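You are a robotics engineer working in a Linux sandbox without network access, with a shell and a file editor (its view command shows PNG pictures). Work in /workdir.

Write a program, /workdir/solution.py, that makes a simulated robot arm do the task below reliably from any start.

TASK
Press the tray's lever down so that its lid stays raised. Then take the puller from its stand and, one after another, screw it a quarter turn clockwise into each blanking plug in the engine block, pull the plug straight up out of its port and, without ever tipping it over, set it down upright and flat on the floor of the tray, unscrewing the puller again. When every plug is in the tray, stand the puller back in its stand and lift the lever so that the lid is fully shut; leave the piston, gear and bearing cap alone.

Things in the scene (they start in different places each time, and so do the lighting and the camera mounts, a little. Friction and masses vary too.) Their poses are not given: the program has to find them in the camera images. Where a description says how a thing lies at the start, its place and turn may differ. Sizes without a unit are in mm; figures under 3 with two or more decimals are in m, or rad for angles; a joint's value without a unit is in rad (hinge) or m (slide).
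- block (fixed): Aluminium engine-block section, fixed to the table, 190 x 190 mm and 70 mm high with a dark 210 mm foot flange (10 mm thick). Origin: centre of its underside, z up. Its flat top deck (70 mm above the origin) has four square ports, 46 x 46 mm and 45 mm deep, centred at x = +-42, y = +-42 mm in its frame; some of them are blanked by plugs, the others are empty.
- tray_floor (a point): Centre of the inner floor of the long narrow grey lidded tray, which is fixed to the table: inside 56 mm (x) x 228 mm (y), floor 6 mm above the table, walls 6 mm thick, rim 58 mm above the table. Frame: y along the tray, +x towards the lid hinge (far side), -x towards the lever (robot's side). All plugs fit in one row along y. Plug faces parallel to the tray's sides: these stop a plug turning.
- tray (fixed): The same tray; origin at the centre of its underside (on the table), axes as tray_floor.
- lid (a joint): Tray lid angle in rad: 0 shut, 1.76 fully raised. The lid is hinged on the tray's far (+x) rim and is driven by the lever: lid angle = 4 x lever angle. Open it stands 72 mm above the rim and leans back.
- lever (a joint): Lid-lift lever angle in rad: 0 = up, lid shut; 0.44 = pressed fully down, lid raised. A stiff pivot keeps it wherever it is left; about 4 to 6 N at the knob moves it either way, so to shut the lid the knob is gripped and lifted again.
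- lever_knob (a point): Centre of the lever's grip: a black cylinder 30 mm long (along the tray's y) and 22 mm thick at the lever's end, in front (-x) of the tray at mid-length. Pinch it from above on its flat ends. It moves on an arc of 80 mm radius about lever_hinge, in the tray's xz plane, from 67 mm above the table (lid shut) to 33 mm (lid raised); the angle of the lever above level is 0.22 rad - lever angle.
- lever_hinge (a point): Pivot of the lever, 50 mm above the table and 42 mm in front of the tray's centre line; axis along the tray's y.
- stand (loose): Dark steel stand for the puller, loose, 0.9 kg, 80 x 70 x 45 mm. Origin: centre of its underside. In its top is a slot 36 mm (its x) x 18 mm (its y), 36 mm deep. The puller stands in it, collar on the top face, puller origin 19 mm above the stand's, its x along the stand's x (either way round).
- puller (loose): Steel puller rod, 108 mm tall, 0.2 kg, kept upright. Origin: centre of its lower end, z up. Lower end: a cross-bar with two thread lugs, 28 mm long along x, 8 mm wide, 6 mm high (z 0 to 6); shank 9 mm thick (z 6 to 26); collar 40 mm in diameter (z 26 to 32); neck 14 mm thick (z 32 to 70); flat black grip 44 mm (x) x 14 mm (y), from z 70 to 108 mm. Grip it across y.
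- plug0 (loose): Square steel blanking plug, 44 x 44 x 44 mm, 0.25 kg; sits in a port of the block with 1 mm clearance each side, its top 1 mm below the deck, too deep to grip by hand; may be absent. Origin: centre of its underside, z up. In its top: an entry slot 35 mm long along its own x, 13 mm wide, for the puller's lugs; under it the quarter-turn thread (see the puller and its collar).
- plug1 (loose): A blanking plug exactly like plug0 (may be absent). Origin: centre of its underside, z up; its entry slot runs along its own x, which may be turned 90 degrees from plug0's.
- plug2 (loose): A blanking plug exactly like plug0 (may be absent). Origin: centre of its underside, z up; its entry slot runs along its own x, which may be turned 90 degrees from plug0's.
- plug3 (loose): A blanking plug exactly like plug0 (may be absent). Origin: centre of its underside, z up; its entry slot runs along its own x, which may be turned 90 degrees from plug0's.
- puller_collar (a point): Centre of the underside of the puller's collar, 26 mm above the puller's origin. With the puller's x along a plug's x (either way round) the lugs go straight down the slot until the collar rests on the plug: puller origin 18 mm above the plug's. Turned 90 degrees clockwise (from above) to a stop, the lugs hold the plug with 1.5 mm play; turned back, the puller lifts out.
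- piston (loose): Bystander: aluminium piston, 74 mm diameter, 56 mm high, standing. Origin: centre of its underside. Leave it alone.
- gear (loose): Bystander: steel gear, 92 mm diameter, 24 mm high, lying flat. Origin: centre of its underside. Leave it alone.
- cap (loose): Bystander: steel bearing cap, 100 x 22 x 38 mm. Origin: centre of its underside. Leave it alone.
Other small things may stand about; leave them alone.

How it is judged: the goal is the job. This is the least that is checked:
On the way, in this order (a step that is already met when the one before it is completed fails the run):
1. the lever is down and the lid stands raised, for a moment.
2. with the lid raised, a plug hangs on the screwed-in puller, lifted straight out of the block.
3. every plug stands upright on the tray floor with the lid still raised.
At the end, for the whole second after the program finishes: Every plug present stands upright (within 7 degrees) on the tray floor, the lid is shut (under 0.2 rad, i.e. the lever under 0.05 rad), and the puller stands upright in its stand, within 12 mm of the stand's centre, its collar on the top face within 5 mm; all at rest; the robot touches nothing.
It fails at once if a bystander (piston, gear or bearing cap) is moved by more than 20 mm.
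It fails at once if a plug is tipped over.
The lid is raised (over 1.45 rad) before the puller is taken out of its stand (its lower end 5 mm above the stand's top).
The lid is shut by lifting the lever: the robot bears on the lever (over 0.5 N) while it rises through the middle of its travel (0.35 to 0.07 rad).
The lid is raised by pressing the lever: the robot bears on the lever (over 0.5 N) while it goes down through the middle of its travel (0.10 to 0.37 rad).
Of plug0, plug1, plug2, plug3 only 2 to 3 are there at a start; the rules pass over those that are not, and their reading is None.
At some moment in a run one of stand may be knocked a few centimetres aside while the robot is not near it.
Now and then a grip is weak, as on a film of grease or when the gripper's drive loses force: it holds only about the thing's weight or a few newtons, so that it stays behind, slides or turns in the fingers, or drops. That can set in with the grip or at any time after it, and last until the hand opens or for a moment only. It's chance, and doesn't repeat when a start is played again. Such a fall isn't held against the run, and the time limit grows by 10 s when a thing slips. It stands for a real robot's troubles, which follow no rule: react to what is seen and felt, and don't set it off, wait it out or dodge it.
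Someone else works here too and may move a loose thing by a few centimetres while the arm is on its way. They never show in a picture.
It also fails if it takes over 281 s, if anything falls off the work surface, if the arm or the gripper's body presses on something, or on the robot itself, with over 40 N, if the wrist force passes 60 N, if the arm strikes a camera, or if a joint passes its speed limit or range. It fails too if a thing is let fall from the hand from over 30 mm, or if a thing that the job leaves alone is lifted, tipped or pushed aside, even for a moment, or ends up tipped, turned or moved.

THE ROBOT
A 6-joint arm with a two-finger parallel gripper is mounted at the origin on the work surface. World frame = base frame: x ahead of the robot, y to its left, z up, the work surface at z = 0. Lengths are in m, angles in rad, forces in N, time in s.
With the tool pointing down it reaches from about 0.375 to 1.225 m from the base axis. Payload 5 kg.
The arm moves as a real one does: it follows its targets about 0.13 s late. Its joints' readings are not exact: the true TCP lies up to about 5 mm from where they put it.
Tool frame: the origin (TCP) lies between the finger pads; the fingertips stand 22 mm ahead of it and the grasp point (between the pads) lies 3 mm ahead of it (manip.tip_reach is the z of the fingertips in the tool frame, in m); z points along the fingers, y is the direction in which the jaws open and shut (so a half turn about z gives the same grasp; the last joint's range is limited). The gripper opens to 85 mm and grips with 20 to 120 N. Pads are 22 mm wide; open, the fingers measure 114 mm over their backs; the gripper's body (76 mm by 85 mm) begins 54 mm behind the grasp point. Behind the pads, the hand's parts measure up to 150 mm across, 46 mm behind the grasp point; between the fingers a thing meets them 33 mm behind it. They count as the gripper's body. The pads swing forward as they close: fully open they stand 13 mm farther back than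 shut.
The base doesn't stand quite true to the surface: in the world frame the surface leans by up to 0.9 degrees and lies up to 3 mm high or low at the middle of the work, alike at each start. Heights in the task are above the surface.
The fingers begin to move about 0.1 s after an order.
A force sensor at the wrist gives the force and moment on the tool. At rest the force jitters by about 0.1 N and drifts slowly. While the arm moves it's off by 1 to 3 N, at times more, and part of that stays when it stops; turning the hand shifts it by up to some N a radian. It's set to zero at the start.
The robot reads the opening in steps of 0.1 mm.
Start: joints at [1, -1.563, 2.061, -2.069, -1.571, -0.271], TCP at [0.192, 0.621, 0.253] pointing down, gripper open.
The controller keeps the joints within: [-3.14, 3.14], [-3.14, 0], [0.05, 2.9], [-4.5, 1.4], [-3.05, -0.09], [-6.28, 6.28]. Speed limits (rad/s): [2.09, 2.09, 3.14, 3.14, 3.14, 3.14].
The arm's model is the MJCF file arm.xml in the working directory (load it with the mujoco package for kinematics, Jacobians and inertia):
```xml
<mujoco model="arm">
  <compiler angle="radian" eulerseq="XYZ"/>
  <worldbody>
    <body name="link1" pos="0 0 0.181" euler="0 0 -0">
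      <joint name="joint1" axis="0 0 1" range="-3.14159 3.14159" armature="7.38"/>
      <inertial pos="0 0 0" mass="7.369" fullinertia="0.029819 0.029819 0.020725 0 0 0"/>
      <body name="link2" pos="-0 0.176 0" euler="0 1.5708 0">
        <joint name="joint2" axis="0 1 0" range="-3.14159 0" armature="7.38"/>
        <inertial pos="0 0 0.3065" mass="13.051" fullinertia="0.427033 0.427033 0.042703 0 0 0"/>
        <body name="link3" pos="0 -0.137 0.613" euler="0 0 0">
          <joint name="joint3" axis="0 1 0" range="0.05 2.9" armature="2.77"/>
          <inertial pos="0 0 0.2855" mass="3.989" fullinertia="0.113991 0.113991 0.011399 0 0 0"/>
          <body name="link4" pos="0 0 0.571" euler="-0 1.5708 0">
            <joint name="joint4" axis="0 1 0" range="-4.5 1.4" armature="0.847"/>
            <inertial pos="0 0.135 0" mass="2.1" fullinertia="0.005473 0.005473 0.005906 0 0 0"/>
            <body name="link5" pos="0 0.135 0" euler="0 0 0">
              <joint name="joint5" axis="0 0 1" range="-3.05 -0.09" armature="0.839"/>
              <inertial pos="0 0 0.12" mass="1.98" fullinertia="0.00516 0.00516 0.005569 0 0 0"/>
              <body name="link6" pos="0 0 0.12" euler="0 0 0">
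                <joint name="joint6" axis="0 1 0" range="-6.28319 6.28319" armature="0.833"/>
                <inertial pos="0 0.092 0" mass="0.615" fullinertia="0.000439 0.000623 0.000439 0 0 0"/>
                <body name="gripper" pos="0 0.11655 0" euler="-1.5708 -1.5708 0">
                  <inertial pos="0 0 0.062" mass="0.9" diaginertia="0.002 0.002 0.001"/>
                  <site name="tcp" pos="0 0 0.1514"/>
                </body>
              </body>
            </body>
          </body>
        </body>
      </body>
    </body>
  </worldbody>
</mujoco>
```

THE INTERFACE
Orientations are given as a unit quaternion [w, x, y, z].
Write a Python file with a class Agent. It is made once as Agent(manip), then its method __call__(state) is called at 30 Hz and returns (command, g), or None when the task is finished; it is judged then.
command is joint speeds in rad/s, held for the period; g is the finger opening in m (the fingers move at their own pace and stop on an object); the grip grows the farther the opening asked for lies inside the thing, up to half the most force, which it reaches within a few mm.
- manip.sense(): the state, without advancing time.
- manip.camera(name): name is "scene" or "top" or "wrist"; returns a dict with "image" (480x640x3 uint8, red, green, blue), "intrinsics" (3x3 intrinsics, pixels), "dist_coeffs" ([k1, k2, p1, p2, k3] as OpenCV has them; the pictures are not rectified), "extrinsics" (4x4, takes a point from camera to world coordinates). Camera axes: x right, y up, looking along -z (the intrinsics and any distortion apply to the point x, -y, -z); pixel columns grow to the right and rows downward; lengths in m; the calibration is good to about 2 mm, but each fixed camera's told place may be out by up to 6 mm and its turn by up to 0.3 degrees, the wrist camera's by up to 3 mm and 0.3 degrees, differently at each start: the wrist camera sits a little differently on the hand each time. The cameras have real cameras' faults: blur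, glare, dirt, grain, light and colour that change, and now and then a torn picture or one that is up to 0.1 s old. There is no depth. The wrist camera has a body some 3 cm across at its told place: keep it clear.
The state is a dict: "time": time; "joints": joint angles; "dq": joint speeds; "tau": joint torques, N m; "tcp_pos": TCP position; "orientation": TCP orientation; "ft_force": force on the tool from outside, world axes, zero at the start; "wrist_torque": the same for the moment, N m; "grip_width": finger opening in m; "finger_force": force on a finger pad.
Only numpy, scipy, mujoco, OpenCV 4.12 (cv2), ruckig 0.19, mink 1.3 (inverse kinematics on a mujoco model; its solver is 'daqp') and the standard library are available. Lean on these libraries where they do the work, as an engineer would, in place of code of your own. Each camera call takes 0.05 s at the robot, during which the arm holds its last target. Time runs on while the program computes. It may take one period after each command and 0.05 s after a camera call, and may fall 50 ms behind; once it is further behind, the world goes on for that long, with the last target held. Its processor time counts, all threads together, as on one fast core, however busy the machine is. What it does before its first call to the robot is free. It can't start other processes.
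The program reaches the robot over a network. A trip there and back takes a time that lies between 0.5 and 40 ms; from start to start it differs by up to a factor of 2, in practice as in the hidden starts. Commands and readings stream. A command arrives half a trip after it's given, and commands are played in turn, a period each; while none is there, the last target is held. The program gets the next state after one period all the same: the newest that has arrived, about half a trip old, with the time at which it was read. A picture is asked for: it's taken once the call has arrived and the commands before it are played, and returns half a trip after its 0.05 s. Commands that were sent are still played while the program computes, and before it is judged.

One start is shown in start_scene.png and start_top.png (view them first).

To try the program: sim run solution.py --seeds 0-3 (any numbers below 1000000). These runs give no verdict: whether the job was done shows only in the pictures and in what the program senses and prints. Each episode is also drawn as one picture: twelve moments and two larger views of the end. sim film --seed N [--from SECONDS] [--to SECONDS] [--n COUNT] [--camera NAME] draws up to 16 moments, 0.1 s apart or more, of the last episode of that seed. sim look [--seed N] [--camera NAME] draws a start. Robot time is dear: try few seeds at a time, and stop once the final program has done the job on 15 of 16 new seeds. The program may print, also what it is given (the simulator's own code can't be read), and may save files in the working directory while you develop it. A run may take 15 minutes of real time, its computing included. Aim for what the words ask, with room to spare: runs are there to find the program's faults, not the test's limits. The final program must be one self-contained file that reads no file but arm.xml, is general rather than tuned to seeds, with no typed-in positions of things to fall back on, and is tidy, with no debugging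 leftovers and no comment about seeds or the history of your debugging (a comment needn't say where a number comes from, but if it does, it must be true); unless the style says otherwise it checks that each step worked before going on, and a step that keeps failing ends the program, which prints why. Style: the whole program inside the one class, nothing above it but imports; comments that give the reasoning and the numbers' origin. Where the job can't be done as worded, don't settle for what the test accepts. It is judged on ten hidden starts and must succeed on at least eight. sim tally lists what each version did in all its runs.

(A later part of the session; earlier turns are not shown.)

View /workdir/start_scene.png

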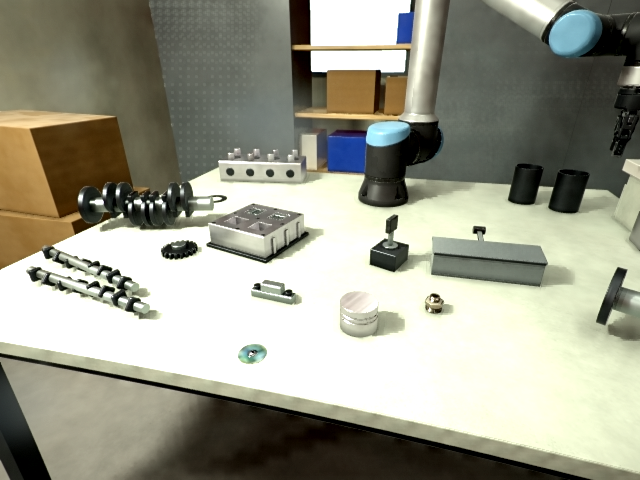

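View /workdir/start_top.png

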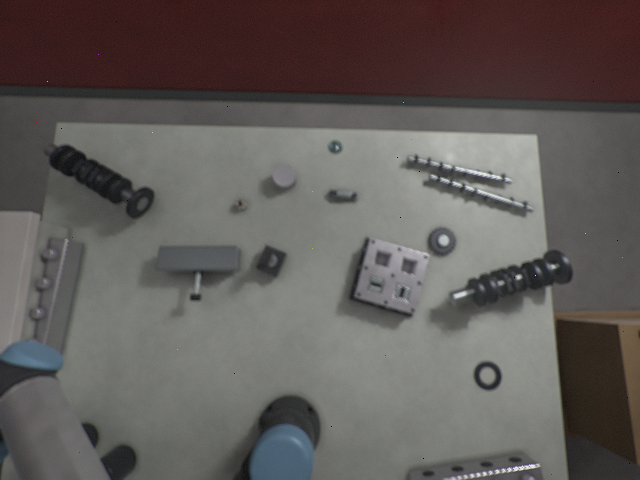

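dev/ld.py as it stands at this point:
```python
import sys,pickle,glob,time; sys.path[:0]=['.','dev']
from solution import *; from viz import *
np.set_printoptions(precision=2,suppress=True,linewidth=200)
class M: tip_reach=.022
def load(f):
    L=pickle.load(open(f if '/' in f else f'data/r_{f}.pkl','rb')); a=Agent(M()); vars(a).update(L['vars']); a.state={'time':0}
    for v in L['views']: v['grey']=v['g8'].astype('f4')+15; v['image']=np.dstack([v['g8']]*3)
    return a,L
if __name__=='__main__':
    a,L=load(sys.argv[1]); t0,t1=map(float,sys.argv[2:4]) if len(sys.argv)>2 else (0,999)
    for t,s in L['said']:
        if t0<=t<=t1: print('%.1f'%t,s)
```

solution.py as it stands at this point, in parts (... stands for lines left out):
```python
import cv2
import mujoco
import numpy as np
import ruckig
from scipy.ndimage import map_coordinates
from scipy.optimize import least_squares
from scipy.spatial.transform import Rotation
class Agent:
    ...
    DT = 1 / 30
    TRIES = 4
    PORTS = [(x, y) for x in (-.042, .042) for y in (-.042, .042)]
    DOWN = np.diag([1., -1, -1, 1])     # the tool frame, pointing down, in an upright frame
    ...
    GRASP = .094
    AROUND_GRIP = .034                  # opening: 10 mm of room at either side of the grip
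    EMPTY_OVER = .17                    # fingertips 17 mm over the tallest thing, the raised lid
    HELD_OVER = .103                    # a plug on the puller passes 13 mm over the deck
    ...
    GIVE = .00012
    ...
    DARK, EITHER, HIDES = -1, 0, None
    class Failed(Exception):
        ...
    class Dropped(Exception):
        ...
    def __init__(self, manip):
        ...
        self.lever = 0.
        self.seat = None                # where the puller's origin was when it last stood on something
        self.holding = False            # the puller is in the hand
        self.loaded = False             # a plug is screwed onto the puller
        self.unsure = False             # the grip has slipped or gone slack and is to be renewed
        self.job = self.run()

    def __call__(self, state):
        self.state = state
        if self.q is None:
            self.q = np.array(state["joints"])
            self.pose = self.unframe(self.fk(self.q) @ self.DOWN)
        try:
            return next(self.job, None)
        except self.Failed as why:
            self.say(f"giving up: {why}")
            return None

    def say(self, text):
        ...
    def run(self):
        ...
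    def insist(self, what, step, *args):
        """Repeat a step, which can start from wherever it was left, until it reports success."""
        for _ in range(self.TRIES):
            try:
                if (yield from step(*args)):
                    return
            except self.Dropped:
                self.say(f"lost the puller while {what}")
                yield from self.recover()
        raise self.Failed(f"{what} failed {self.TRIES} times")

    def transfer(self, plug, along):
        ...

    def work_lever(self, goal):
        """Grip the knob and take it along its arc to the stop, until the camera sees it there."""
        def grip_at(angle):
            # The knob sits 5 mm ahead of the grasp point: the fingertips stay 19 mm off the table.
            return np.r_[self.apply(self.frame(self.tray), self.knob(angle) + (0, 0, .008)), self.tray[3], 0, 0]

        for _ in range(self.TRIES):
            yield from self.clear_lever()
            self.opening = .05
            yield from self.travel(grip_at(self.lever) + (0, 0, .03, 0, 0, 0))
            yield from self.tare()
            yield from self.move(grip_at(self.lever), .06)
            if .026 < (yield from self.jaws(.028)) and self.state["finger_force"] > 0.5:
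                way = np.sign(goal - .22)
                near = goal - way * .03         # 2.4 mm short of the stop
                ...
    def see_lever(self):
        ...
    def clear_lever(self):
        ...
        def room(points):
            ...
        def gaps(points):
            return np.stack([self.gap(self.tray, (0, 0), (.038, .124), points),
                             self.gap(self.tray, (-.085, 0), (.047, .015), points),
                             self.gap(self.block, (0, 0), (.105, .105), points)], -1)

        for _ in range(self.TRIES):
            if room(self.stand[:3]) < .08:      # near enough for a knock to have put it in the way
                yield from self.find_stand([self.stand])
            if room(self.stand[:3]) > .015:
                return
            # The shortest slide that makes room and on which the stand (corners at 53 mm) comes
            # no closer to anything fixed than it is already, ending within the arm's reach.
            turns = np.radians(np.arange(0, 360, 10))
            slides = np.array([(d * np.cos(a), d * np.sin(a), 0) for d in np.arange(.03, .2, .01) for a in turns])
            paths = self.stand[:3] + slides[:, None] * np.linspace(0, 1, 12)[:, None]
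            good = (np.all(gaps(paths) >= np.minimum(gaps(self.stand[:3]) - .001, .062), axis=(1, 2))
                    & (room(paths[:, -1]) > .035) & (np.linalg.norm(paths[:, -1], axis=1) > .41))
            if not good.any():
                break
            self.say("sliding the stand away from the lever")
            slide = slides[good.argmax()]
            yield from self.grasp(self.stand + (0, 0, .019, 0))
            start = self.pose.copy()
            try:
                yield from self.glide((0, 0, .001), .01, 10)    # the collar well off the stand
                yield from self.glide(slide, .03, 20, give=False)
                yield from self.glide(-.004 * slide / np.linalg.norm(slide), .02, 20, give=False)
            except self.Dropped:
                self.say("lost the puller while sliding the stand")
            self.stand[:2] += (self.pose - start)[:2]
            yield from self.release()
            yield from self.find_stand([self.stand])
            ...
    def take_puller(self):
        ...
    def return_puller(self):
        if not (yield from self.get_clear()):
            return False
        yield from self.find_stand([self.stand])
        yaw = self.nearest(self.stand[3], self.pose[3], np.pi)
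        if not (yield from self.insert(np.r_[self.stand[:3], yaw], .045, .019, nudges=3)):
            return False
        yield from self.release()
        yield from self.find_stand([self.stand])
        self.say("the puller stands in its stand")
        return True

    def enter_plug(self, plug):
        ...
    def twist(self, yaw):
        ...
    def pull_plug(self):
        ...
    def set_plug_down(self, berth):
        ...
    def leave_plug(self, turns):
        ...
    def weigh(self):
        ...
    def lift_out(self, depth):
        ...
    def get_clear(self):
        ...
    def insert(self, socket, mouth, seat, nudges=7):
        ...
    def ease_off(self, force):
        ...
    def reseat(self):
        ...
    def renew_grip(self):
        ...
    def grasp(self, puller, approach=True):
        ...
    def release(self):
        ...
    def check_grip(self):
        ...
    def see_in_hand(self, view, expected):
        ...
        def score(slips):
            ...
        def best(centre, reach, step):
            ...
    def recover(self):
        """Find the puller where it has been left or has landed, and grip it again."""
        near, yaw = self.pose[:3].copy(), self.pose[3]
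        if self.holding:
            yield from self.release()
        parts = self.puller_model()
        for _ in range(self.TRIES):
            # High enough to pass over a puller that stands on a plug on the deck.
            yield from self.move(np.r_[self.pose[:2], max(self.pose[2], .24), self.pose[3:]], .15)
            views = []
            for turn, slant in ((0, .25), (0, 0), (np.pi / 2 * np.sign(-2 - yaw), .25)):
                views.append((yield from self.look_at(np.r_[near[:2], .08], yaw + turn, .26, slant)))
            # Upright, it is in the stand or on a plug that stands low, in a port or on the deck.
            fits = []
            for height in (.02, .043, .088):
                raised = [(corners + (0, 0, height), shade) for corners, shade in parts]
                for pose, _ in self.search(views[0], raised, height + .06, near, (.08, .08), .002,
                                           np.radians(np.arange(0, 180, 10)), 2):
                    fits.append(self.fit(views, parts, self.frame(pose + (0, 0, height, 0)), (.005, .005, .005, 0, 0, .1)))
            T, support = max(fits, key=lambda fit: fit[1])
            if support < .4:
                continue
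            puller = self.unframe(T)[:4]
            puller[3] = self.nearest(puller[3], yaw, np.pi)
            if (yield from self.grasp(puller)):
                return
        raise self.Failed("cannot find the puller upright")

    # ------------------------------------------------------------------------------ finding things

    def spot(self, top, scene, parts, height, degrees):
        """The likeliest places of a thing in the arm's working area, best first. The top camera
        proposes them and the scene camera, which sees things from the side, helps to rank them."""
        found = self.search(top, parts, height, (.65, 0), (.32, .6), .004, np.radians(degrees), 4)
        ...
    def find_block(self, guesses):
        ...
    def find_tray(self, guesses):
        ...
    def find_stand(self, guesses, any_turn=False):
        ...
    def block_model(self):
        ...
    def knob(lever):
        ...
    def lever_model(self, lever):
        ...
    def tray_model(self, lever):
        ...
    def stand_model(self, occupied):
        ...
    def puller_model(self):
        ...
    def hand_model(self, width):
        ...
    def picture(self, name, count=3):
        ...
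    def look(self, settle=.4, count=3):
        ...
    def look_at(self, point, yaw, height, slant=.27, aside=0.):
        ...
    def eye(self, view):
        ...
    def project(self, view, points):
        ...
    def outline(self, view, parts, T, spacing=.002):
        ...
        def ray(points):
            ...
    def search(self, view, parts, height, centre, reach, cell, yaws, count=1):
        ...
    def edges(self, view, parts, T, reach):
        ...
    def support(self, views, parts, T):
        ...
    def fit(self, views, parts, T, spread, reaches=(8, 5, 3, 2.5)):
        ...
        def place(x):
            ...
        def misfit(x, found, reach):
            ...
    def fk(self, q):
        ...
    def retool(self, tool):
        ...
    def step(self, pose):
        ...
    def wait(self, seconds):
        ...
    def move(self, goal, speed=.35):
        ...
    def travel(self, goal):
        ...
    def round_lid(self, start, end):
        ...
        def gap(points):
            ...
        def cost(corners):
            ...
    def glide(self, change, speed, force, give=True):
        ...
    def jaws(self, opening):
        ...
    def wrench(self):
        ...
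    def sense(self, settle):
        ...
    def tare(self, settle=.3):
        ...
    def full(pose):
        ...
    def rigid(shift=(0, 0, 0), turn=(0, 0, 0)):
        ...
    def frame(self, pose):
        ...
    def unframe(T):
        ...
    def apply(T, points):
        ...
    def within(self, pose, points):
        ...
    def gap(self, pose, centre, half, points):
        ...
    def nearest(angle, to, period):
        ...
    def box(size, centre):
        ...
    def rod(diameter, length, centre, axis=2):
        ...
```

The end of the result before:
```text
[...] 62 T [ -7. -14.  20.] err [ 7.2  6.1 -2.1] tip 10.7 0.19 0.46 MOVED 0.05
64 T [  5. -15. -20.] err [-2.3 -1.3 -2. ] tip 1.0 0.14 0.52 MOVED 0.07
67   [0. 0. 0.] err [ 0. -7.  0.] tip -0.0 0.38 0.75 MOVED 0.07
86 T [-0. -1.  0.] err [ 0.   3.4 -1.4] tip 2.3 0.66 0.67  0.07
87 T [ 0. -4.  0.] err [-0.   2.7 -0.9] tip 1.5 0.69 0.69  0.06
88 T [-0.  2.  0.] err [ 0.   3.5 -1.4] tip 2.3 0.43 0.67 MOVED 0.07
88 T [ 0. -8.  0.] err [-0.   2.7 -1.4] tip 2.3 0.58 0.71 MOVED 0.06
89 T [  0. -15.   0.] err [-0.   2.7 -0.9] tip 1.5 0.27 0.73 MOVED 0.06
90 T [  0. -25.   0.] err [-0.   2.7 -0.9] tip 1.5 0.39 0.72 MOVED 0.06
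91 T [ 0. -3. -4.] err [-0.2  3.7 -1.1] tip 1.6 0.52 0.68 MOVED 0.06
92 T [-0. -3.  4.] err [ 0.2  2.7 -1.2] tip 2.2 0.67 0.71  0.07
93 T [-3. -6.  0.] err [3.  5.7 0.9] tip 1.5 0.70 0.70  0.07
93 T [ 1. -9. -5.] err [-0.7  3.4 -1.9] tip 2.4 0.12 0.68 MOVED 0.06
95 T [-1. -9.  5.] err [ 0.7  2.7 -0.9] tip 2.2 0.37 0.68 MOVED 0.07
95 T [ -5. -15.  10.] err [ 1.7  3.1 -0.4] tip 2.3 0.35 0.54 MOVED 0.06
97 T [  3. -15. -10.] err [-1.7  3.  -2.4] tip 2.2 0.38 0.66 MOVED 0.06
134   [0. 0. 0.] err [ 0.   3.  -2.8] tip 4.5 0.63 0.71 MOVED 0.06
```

```bash
cd /workdir; cat > dev/ed.py <<'E'
s=open('solution.py').read()
def rep(a,b):
    global s
    assert s.count(a)>=1,a
    s=s.replace(a,b)
def between(a,b,new):
    global s
    i=s.index(a); j=s.index(b,i); s=s[:i]+new+s[j:]
def save(): open('solution.py','w').write(s)
E
python - <<'E'
exec(open('dev/ed.py').read())
between("        for _ in range(self.TRIES):\n            try:\n                if (yield from step","        raise self.Failed(f\"{what}",'''        lost = False
        for _ in range(self.TRIES):
            try:
                if lost:
                    yield from self.recover()
                    lost = False
                if (yield from step(*args)):
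                    return
            except self.Dropped:
                self.say(f"lost the puller while {what}")
                lost = True
''')
between("            yield from self.grasp(self.stand + (0, 0, .019, 0))","            yield from self.release()\n            yield from self.find_stand",'''            try:
                if (yield from self.grasp(puller)):
                    yield from self.glide((0, 0, .001), .01, 10)    # the collar well off the stand
                    yield from self.glide(slide, .03, 20, give=False)
                    yield from self.glide(-.004 * slide / np.linalg.norm(slide), .02, 20, give=False)
            except self.Dropped:
                self.say("lost the puller while sliding the stand")
            # After a slip the stand is short of the hand: halfway, it is in view wherever it stopped.
            self.stand[:2] += (self.pose[:2] - puller[:2]) * .6
''')
rep('''        for _ in range(self.TRIES):
            if room(self.stand[:3]) < .08:      # near enough for a knock to have put it in the way
                yield from self.find_stand([self.stand])
            if room''','''        if room(self.stand[:3]) > .08:          # too far for a knock to have put it in the way
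            return
        for _ in range(self.TRIES):
            puller = yield from self.find_stand([self.stand])
            if room''')
rep('''            yield from self.release()
            yield from self.find_stand([self.stand])
            if room(self.stand[:3]) > .015:
                return
        raise''','''            yield from self.release()
        raise''')
rep("halfway, it is in view","from between, it is in view")
save()
s=open('dev/log.py').read()
s=s.replace("    def __call__","""    def see_in_hand(s, v, e):
        r = Plain.see_in_hand(s, v, e); was,u,sl,m=s.dbg; s.note(f"hand v{v['n']} {sl*(1e3,1e3,57.3)} {u:.2f} {m:.2f} ff={s.state['finger_force']:.0f}"); return r
    def see_lever(s):
        yield from Plain.see_lever(s); s.note(f"lever {s.lever:.3f}")
    def __call__""")
open('dev/log.py','w').write(s)
E
cat solution.py dev/log.py > dev/a3.py; time sim run dev/a3.py --seeds 6-9
```

```text
seed 6: ran (119.47 s, 4.53 s of it while the program computed)
  peaks (forces smoothed over 0.04 s; joint_speed as a share of its limit): {'wrist_N': 27.38, 'joint_speed': 0.71}; upsets: ['stand knocked at 8.6 s']
  printed:
      13.7 s  the block holds 2 plugs
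      31.9 s  the lid is raised
      67.6 s  plug 1 of 2 stands in the tray
      94.8 s  plug 2 of 2 stands in the tray
     108.2 s  the puller stands in its stand
     117.9 s  the lid is shut
     117.9 s  done
    data/r_21577080.pkl
seed 7: ran (116.99 s, 3.82 s of it while the program computed)
  peaks (forces smoothed over 0.04 s; joint_speed as a share of its limit): {'wrist_N': 26.63, 'joint_speed': 0.57}; upsets: ['stand knocked at 13.7 s']
  printed:
      13.0 s  the block holds 2 plugs
      30.3 s  the lid is raised
      64.8 s  plug 1 of 2 stands in the tray
      91.0 s  plug 2 of 2 stands in the tray
     103.9 s  the puller stands in its stand
     115.4 s  the lid is shut
     115.4 s  done
    data/r_21571665.pkl
seed 8: ran (130.27 s, 4.05 s of it while the program computed)
  peaks (forces smoothed over 0.04 s; joint_speed as a share of its limit): {'wrist_N': 26.54, 'joint_speed': 0.58}; upsets: ['stand knocked at 30.1 s']
  printed:
      12.7 s  the block holds 2 plugs
      23.1 s  sliding the stand away from the lever
      42.2 s  the lid is raised
      76.2 s  plug 1 of 2 stands in the tray
     102.1 s  plug 2 of 2 stands in the tray
     114.6 s  the puller stands in its stand
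     128.7 s  the lid is shut
     128.7 s  done
    data/r_21597393.pkl
seed 9: ran (159.97 s, 4.57 s of it while the program computed)
  peaks (forces smoothed over 0.04 s; joint_speed as a share of its limit): {'wrist_N': 27.15, 'joint_speed': 0.57}; upsets: ['stand knocked at 46.0 s']
  printed:
      13.1 s  the block holds 3 plugs
      31.1 s  the lid is raised
      42.4 s  lost the puller while taking the puller
      51.2 s  the fingers met something on the way to the puller
      89.0 s  plug 1 of 3 stands in the tray
     114.4 s  plug 2 of 3 stands in the tray
     122.0 s  the puller has slipped -6 mm and turned -1 deg
     122.0 s  renewing the grip
     139.6 s  the puller has slipped -8 mm and turned 0 deg
     141.6 s  renewing the grip
     144.3 s  the puller has slipped -8 mm and turned 0 deg
     146.1 s  renewing the grip
     148.8 s  the puller has slipped -8 mm and turned 0 deg
     150.7 s  renewing the grip
     153.4 s  the puller has slipped -6 mm and turned -5 deg
     157.0 s  renewing the grip
     158.7 s  giving up: the puller keeps slipping
    data/r_21661335.pkl
seed 6 drawn, picture: /workdir/pics/film_26_6.png
seed 7 drawn, picture: /workdir/pics/film_26_7.png
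seed 8 drawn, picture: /workdir/pics/film_26_8.png
seed 9 drawn, picture: /workdir/pics/film_26_9.png
4 run

real	6m24.933s
user	0m0.058s
sys	0m0.028s
```

```bash
cd /workdir; python dev/ld.py 21661335 28; for r in 21577080 21571665 21597393; do python dev/ld.py $r | grep -E "touch|lever"; done; python -c "
import sys; sys.path.insert(0,'dev'); from ld import *
a,L=load('21661335'); plot(L['trace0'],[(36,66),(114,137),(137,160)],'m0.png')
V=[v for v in L['views'] if 38<v['time']<62 or 118<v['time']]
ims=[cv2.putText(v['image'].copy(),'%.1f'%v['time'],(10,40),0,1.2,(0,0,255),2)[:,120:520] for v in V]; sheet([cv2.resize(i,None,fx=.7,fy=.7) for i in ims],7)"
```

View /workdir/m0.png

View /workdir/m.png

```text
28.0    # touch at [379.67 335.45  37.64] v=0.0035 F=[-11.62  -5.74  20.9 ]
31.9    # fit see_lever v[11, 12] [500.14 341.78  -0.59] [2.48 0.   0.  ] 0.84
31.9    # lever 0.440
48.5    # touch at [ 464.97 -291.1    42.17] v=0.005 F=[-1.62  2.31  8.48]
62.3    # touch at [497.11 411.72  21.91] v=0.005 F=[-2.91 -1.52 12.08]
75.4    # touch at [ 548.14 -302.91   41.67] v=0.005 F=[-2.7   2.3   9.38]
89.6    # touch at [500.14 341.78  22.07] v=0.005 F=[-1.47 -0.87  9.19]
103.6    # touch at [522.37 164.6   16.99] v=0.005 F=[-5.69 -1.16 13.44]
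115.5    # touch at [382.46 336.    79.01] v=0.0035 F=[  9.52   0.79 -24.85]
117.9    # lever 0.000
26.5    # touch at [486.03 248.4   38.8 ] v=0.0035 F=[-10.82  -4.3   20.44]
30.3    # fit see_lever v[11, 12] [603.89 253.29  -0.61] [2.02 0.   0.  ] 0.82
30.3    # lever 0.430
46.2    # touch at [ 605.22 -191.38   41.5 ] v=0.005 F=[-3.26  2.15 10.49]
59.5    # touch at [601.43 323.25  21.73] v=0.005 F=[-2.59 -1.16 10.46]
72.2    # touch at [ 689.21 -190.66   41.17] v=0.005 F=[-2.26  1.24  7.27]
85.8    # touch at [603.89 253.29  21.89] v=0.005 F=[-2.58 -1.2   9.97]
99.4    # touch at [434.66   1.49  18.1 ] v=0.005 F=[-5.44  2.66 14.86]
113.0    # touch at [486.13 248.62  79.66] v=0.0035 F=[ 10.22  -0.2  -25.07]
115.4    # lever 0.000
23.1 sliding the stand away from the lever
38.3    # touch at [481.56 155.33  40.75] v=0.0035 F=[-13.34  -4.12  22.96]
42.2    # fit see_lever v[15, 16] [601.91 146.05   0.27] [-4.86  0.    0.  ] 0.78
42.2    # lever 0.440
57.9    # touch at [ 505.13 -241.66   41.67] v=0.005 F=[-2.23  1.24  8.78]
71.0    # touch at [607.85 215.8   22.6 ] v=0.005 F=[-2.89 -0.71 11.01]
83.4    # touch at [ 588.93 -247.38   41.33] v=0.005 F=[-2.2   1.81  8.54]
96.9    # touch at [601.91 146.05  22.6 ] v=0.005 F=[-3.11 -0.5  11.09]
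110.0    # touch at [481.37  40.7   17.85] v=0.005 F=[-6.46  0.29 15.49]
126.2    # touch at [484.24 155.11  79.85] v=0.0035 F=[  9.84  -2.93 -24.42]
128.7    # lever 0.000
Traceback (most recent call last):
  File "/workdir/dev/ld.py", line 10, in <module>
    a,L=load(sys.argv[1]); t0,t1=map(float,sys.argv[2:4]) if len(sys.argv)>2 else (0,999)
                           ^^^^^
ValueError: not enough values to unpack (expected 2, got 1)
```

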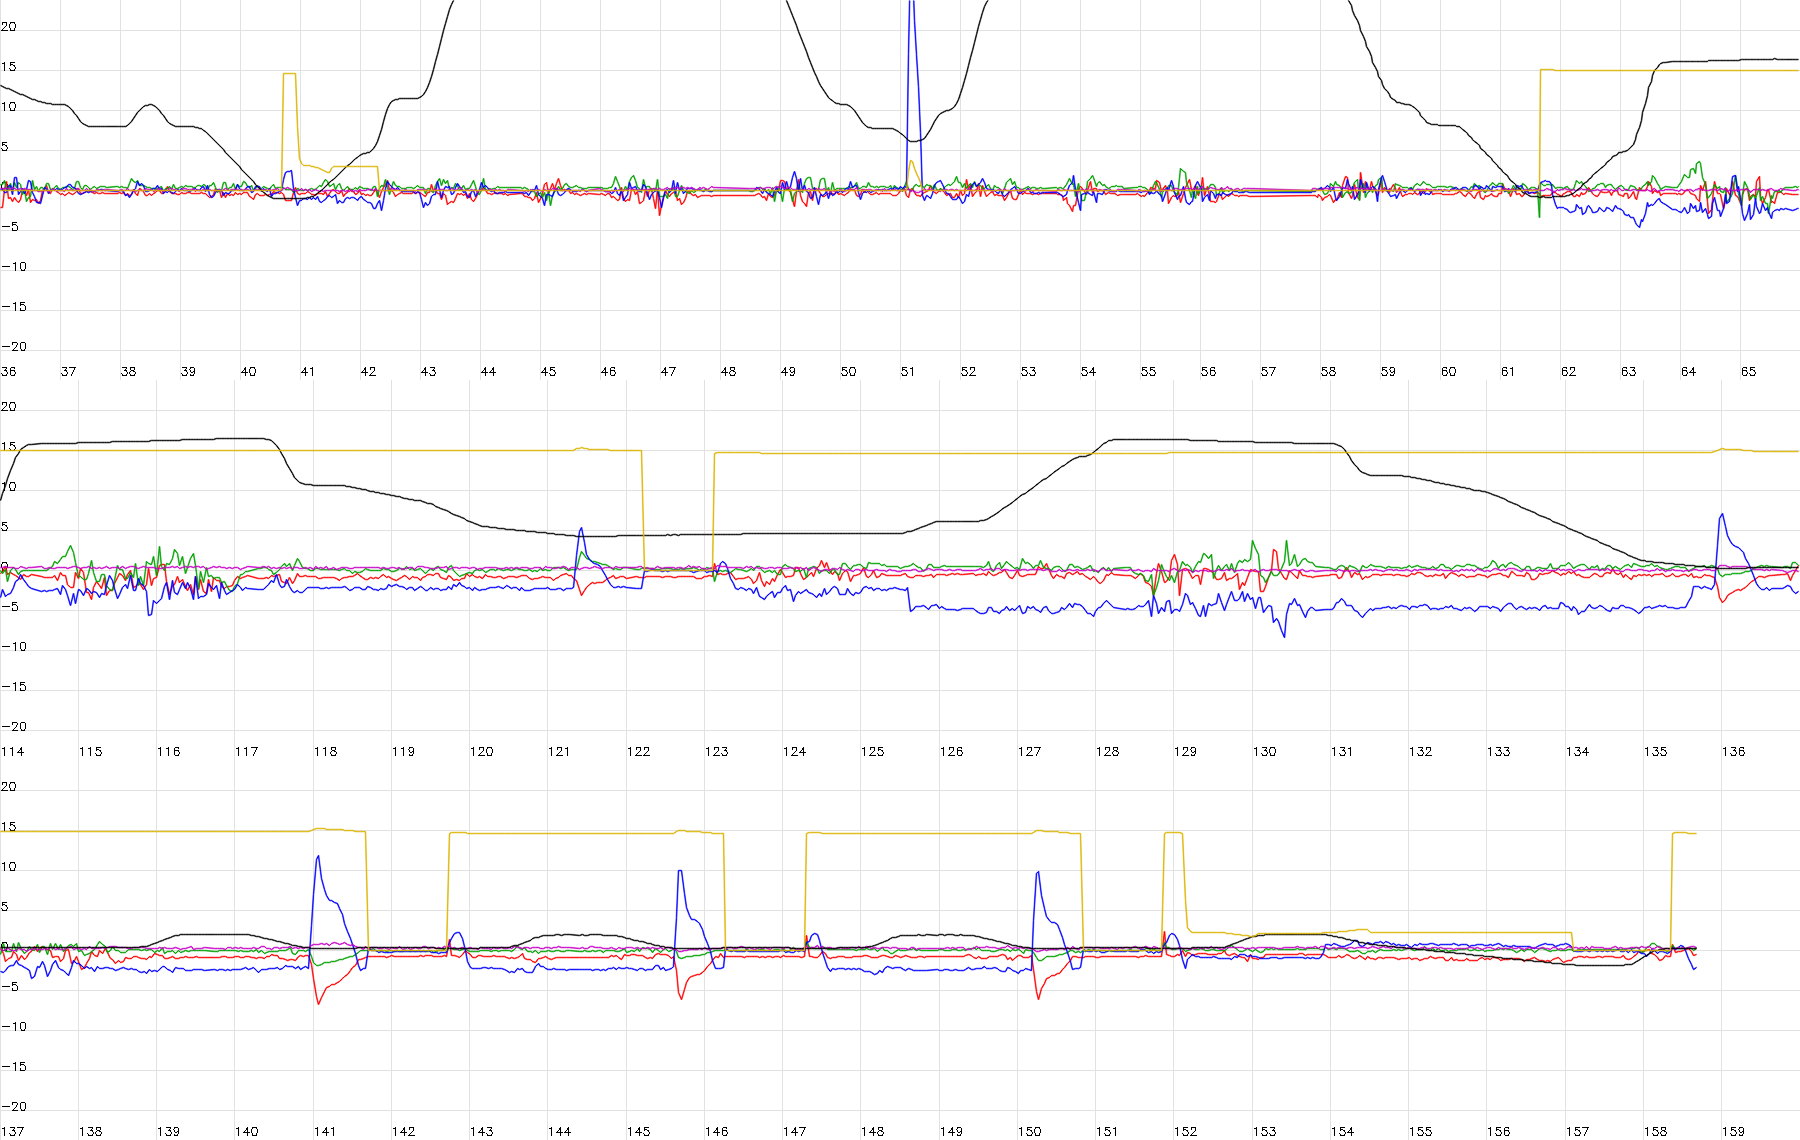

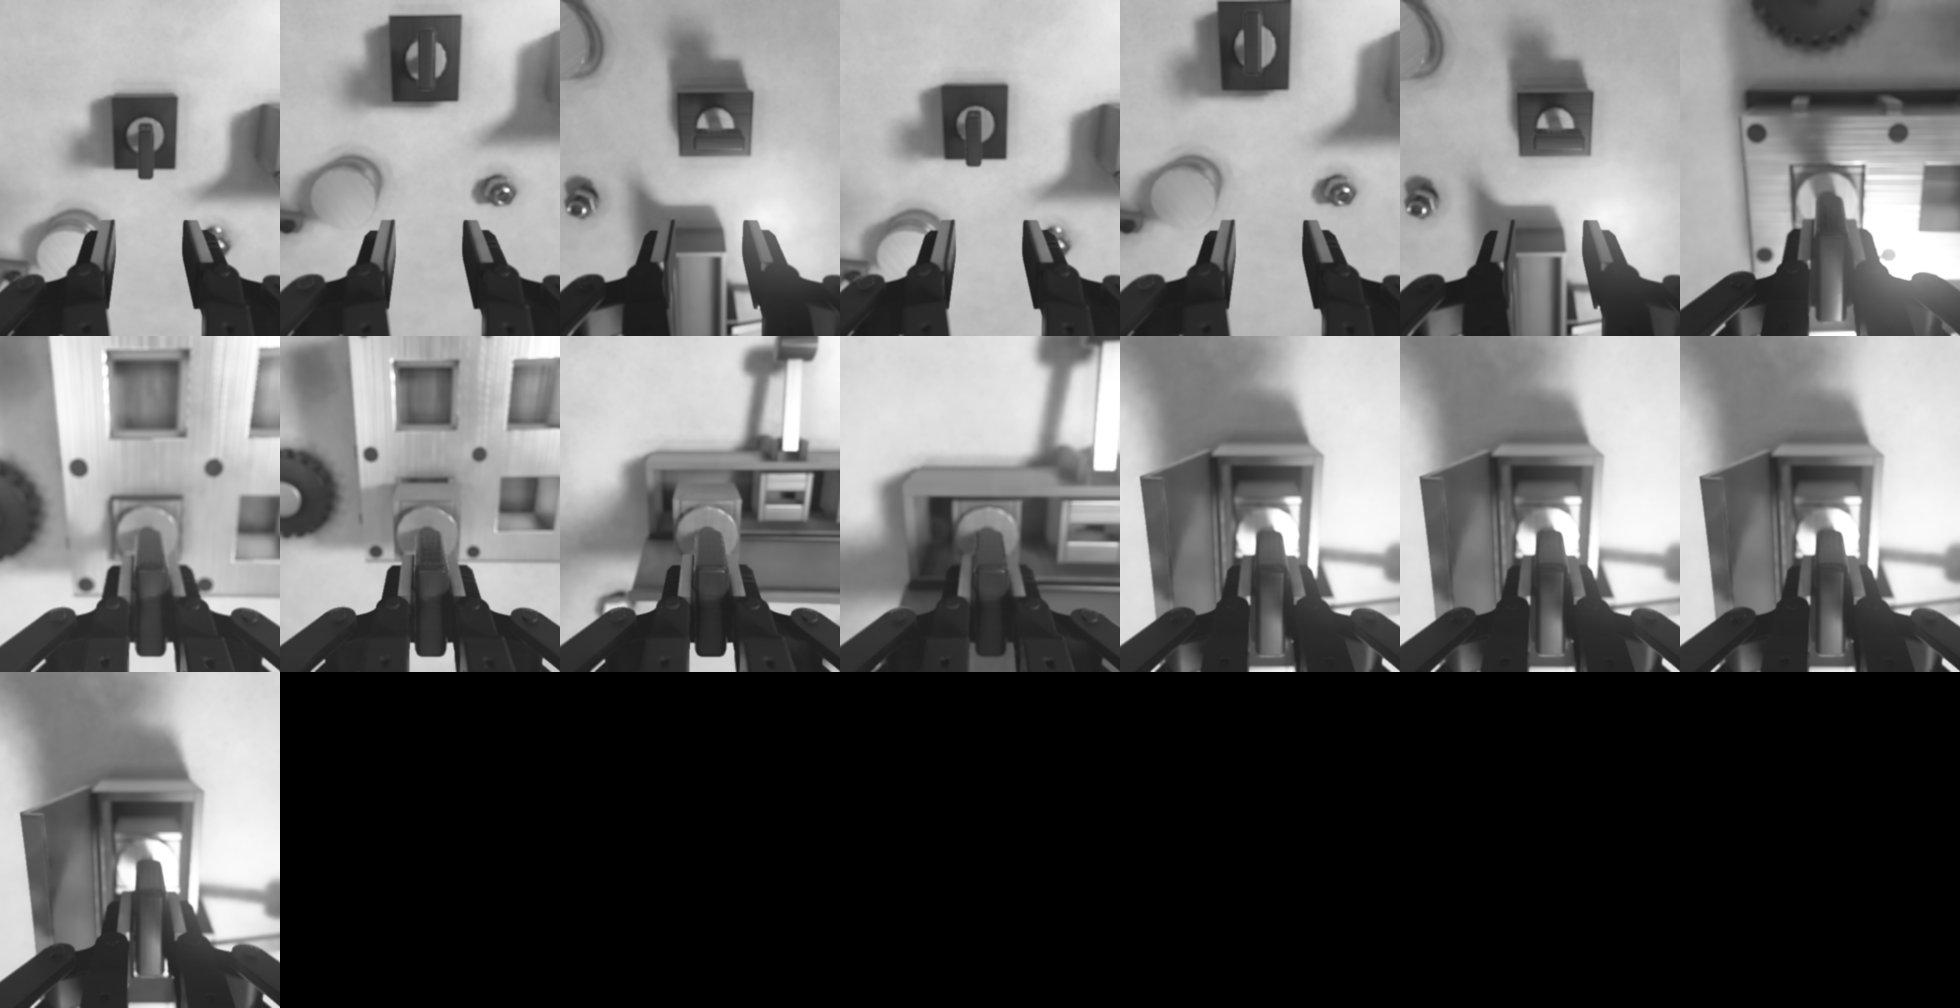

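```bash
cd /workdir; python dev/ld.py 21661335 28 70;  python dev/ld.py 21661335 115 170 | grep -E "hand|touch"; python -c "
import sys; sys.path.insert(0,'dev'); from ld import *
a,L=load('21661335'); F=[f for f in L['fits'] if f[1]=='recover']; ims=[]
for g in (F[:6],F[6:]):
    f=max(g,key=lambda f:f[5]); ims+=[draw(a,L['views'][i],[(f[3],f[4])],2)[:640,330:970] for i in f[2]]
sheet(ims,3)"
```

View /workdir/m.png

```text
31.1    # fit see_lever v[11, 12] [532.55 340.43   0.24] [5.89 0.   0.  ] 0.79
31.1    # lever 0.440
31.1 the lid is raised
32.9    # fit find_stand v[13] [551.19  81.06   0.  ] [4.97 0.   0.  ] 0.89
34.3    # fit find_stand v[13, 14] [551.    80.65  -2.  ] [5.28 0.   0.  ] 0.89
34.3    # fit find_stand v[13, 14] [550.81  80.66  17.  ] [4.9 0.  0. ] 0.83
37.8    # fit take_puller v[15] [550.85  80.28  -2.  ] [5.33 0.   0.  ] 0.80
42.4 lost the puller while taking the puller
47.9    # fit recover v[16, 17, 18] [551.45  81.36  16.07] [5.35 0.   0.  ] 0.60
47.9    # fit recover v[16, 17, 18] [511.65  69.07  23.85] [110.54   0.     0.  ] 0.18
47.9    # fit recover v[16, 17, 18] [550.58  81.34  20.28] [5.39 0.   0.  ] 0.56
47.9    # fit recover v[16, 17, 18] [629.54 146.71  43.65] [65.07  0.    0.  ] 0.07
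47.9    # fit recover v[16, 17, 18] [530.02  74.84  91.21] [86.97  0.    0.  ] 0.16
47.9    # fit recover v[16, 17, 18] [523.3  162.83  87.85] [158.75   0.     0.  ] 0.08
51.2    # touch at [551.45  81.36 146.41] v=0.04 F=[ 0.51 -0.57 29.26]
51.2 the fingers met something on the way to the puller
56.8    # fit recover v[19, 20, 21] [540.11  70.02  18.13] [5.12 0.   0.  ] 0.76
56.8    # fit recover v[19, 20, 21] [499.25  71.53  22.39] [88.92  0.    0.  ] 0.14
56.8    # fit recover v[19, 20, 21] [539.97  70.    19.82] [5.12 0.   0.  ] 0.75
56.8    # fit recover v[19, 20, 21] [629.64 146.24  43.86] [66.8  0.   0. ] 0.07
56.8    # fit recover v[19, 20, 21] [520.6   68.97  86.11] [82.45  0.    0.  ] 0.15
56.8    # fit recover v[19, 20, 21] [522.79 162.62  87.38] [156.84   0.     0.  ] 0.08
63.8    # hand v22 [ 0.    2.   -2.29] 0.68 0.68 ff=60
65.8    # hand v23 [ 0.    1.   -0.46] 0.48 0.48 ff=60
69.9    # touch at [ 427.39 -368.16   42.5 ] v=0.005 F=[-2.67  3.24 10.32]
117.2    # hand v39 [0.   1.25 0.46] 0.48 0.49 ff=60
121.4    # touch at [ 511.37 -366.71   42.  ] v=0.005 F=[-1.45  1.52  7.08]
122.0    # hand v40 [ 0.    6.   -1.38] 0.52 0.62 ff=60
126.3    # hand v41 [ 0.    0.   -0.92] 0.63 0.63 ff=58
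128.2    # hand v42 [ 0.    0.   -0.46] 0.62 0.62 ff=58
130.8    # hand v43 [ 0.    0.   -0.46] 0.70 0.70 ff=59
136.0    # touch at [539.73 270.8   24.58] v=0.005 F=[-2.81 -0.91 11.12]
136.6    # hand v44 [ 0.    0.   -0.46] 0.65 0.65 ff=59
139.6    # hand v45 [3. 8. 0.] 0.53 0.64 ff=59
141.0    # touch at [540.04 267.82  32.41] v=0.005 F=[-4.97 -1.89 13.71]
144.3    # hand v46 [3.   8.25 0.  ] 0.54 0.62 ff=58
145.7    # touch at [540.04 267.82  32.58] v=0.005 F=[-4.4  -0.84 12.44]
148.8    # hand v47 [3.   8.25 0.  ] 0.54 0.61 ff=58
150.2    # touch at [540.04 267.82  32.58] v=0.005 F=[-4.33 -0.89 12.06]
153.4    # hand v48 [ 0.    6.   -4.58] 0.31 0.55 ff=8
```

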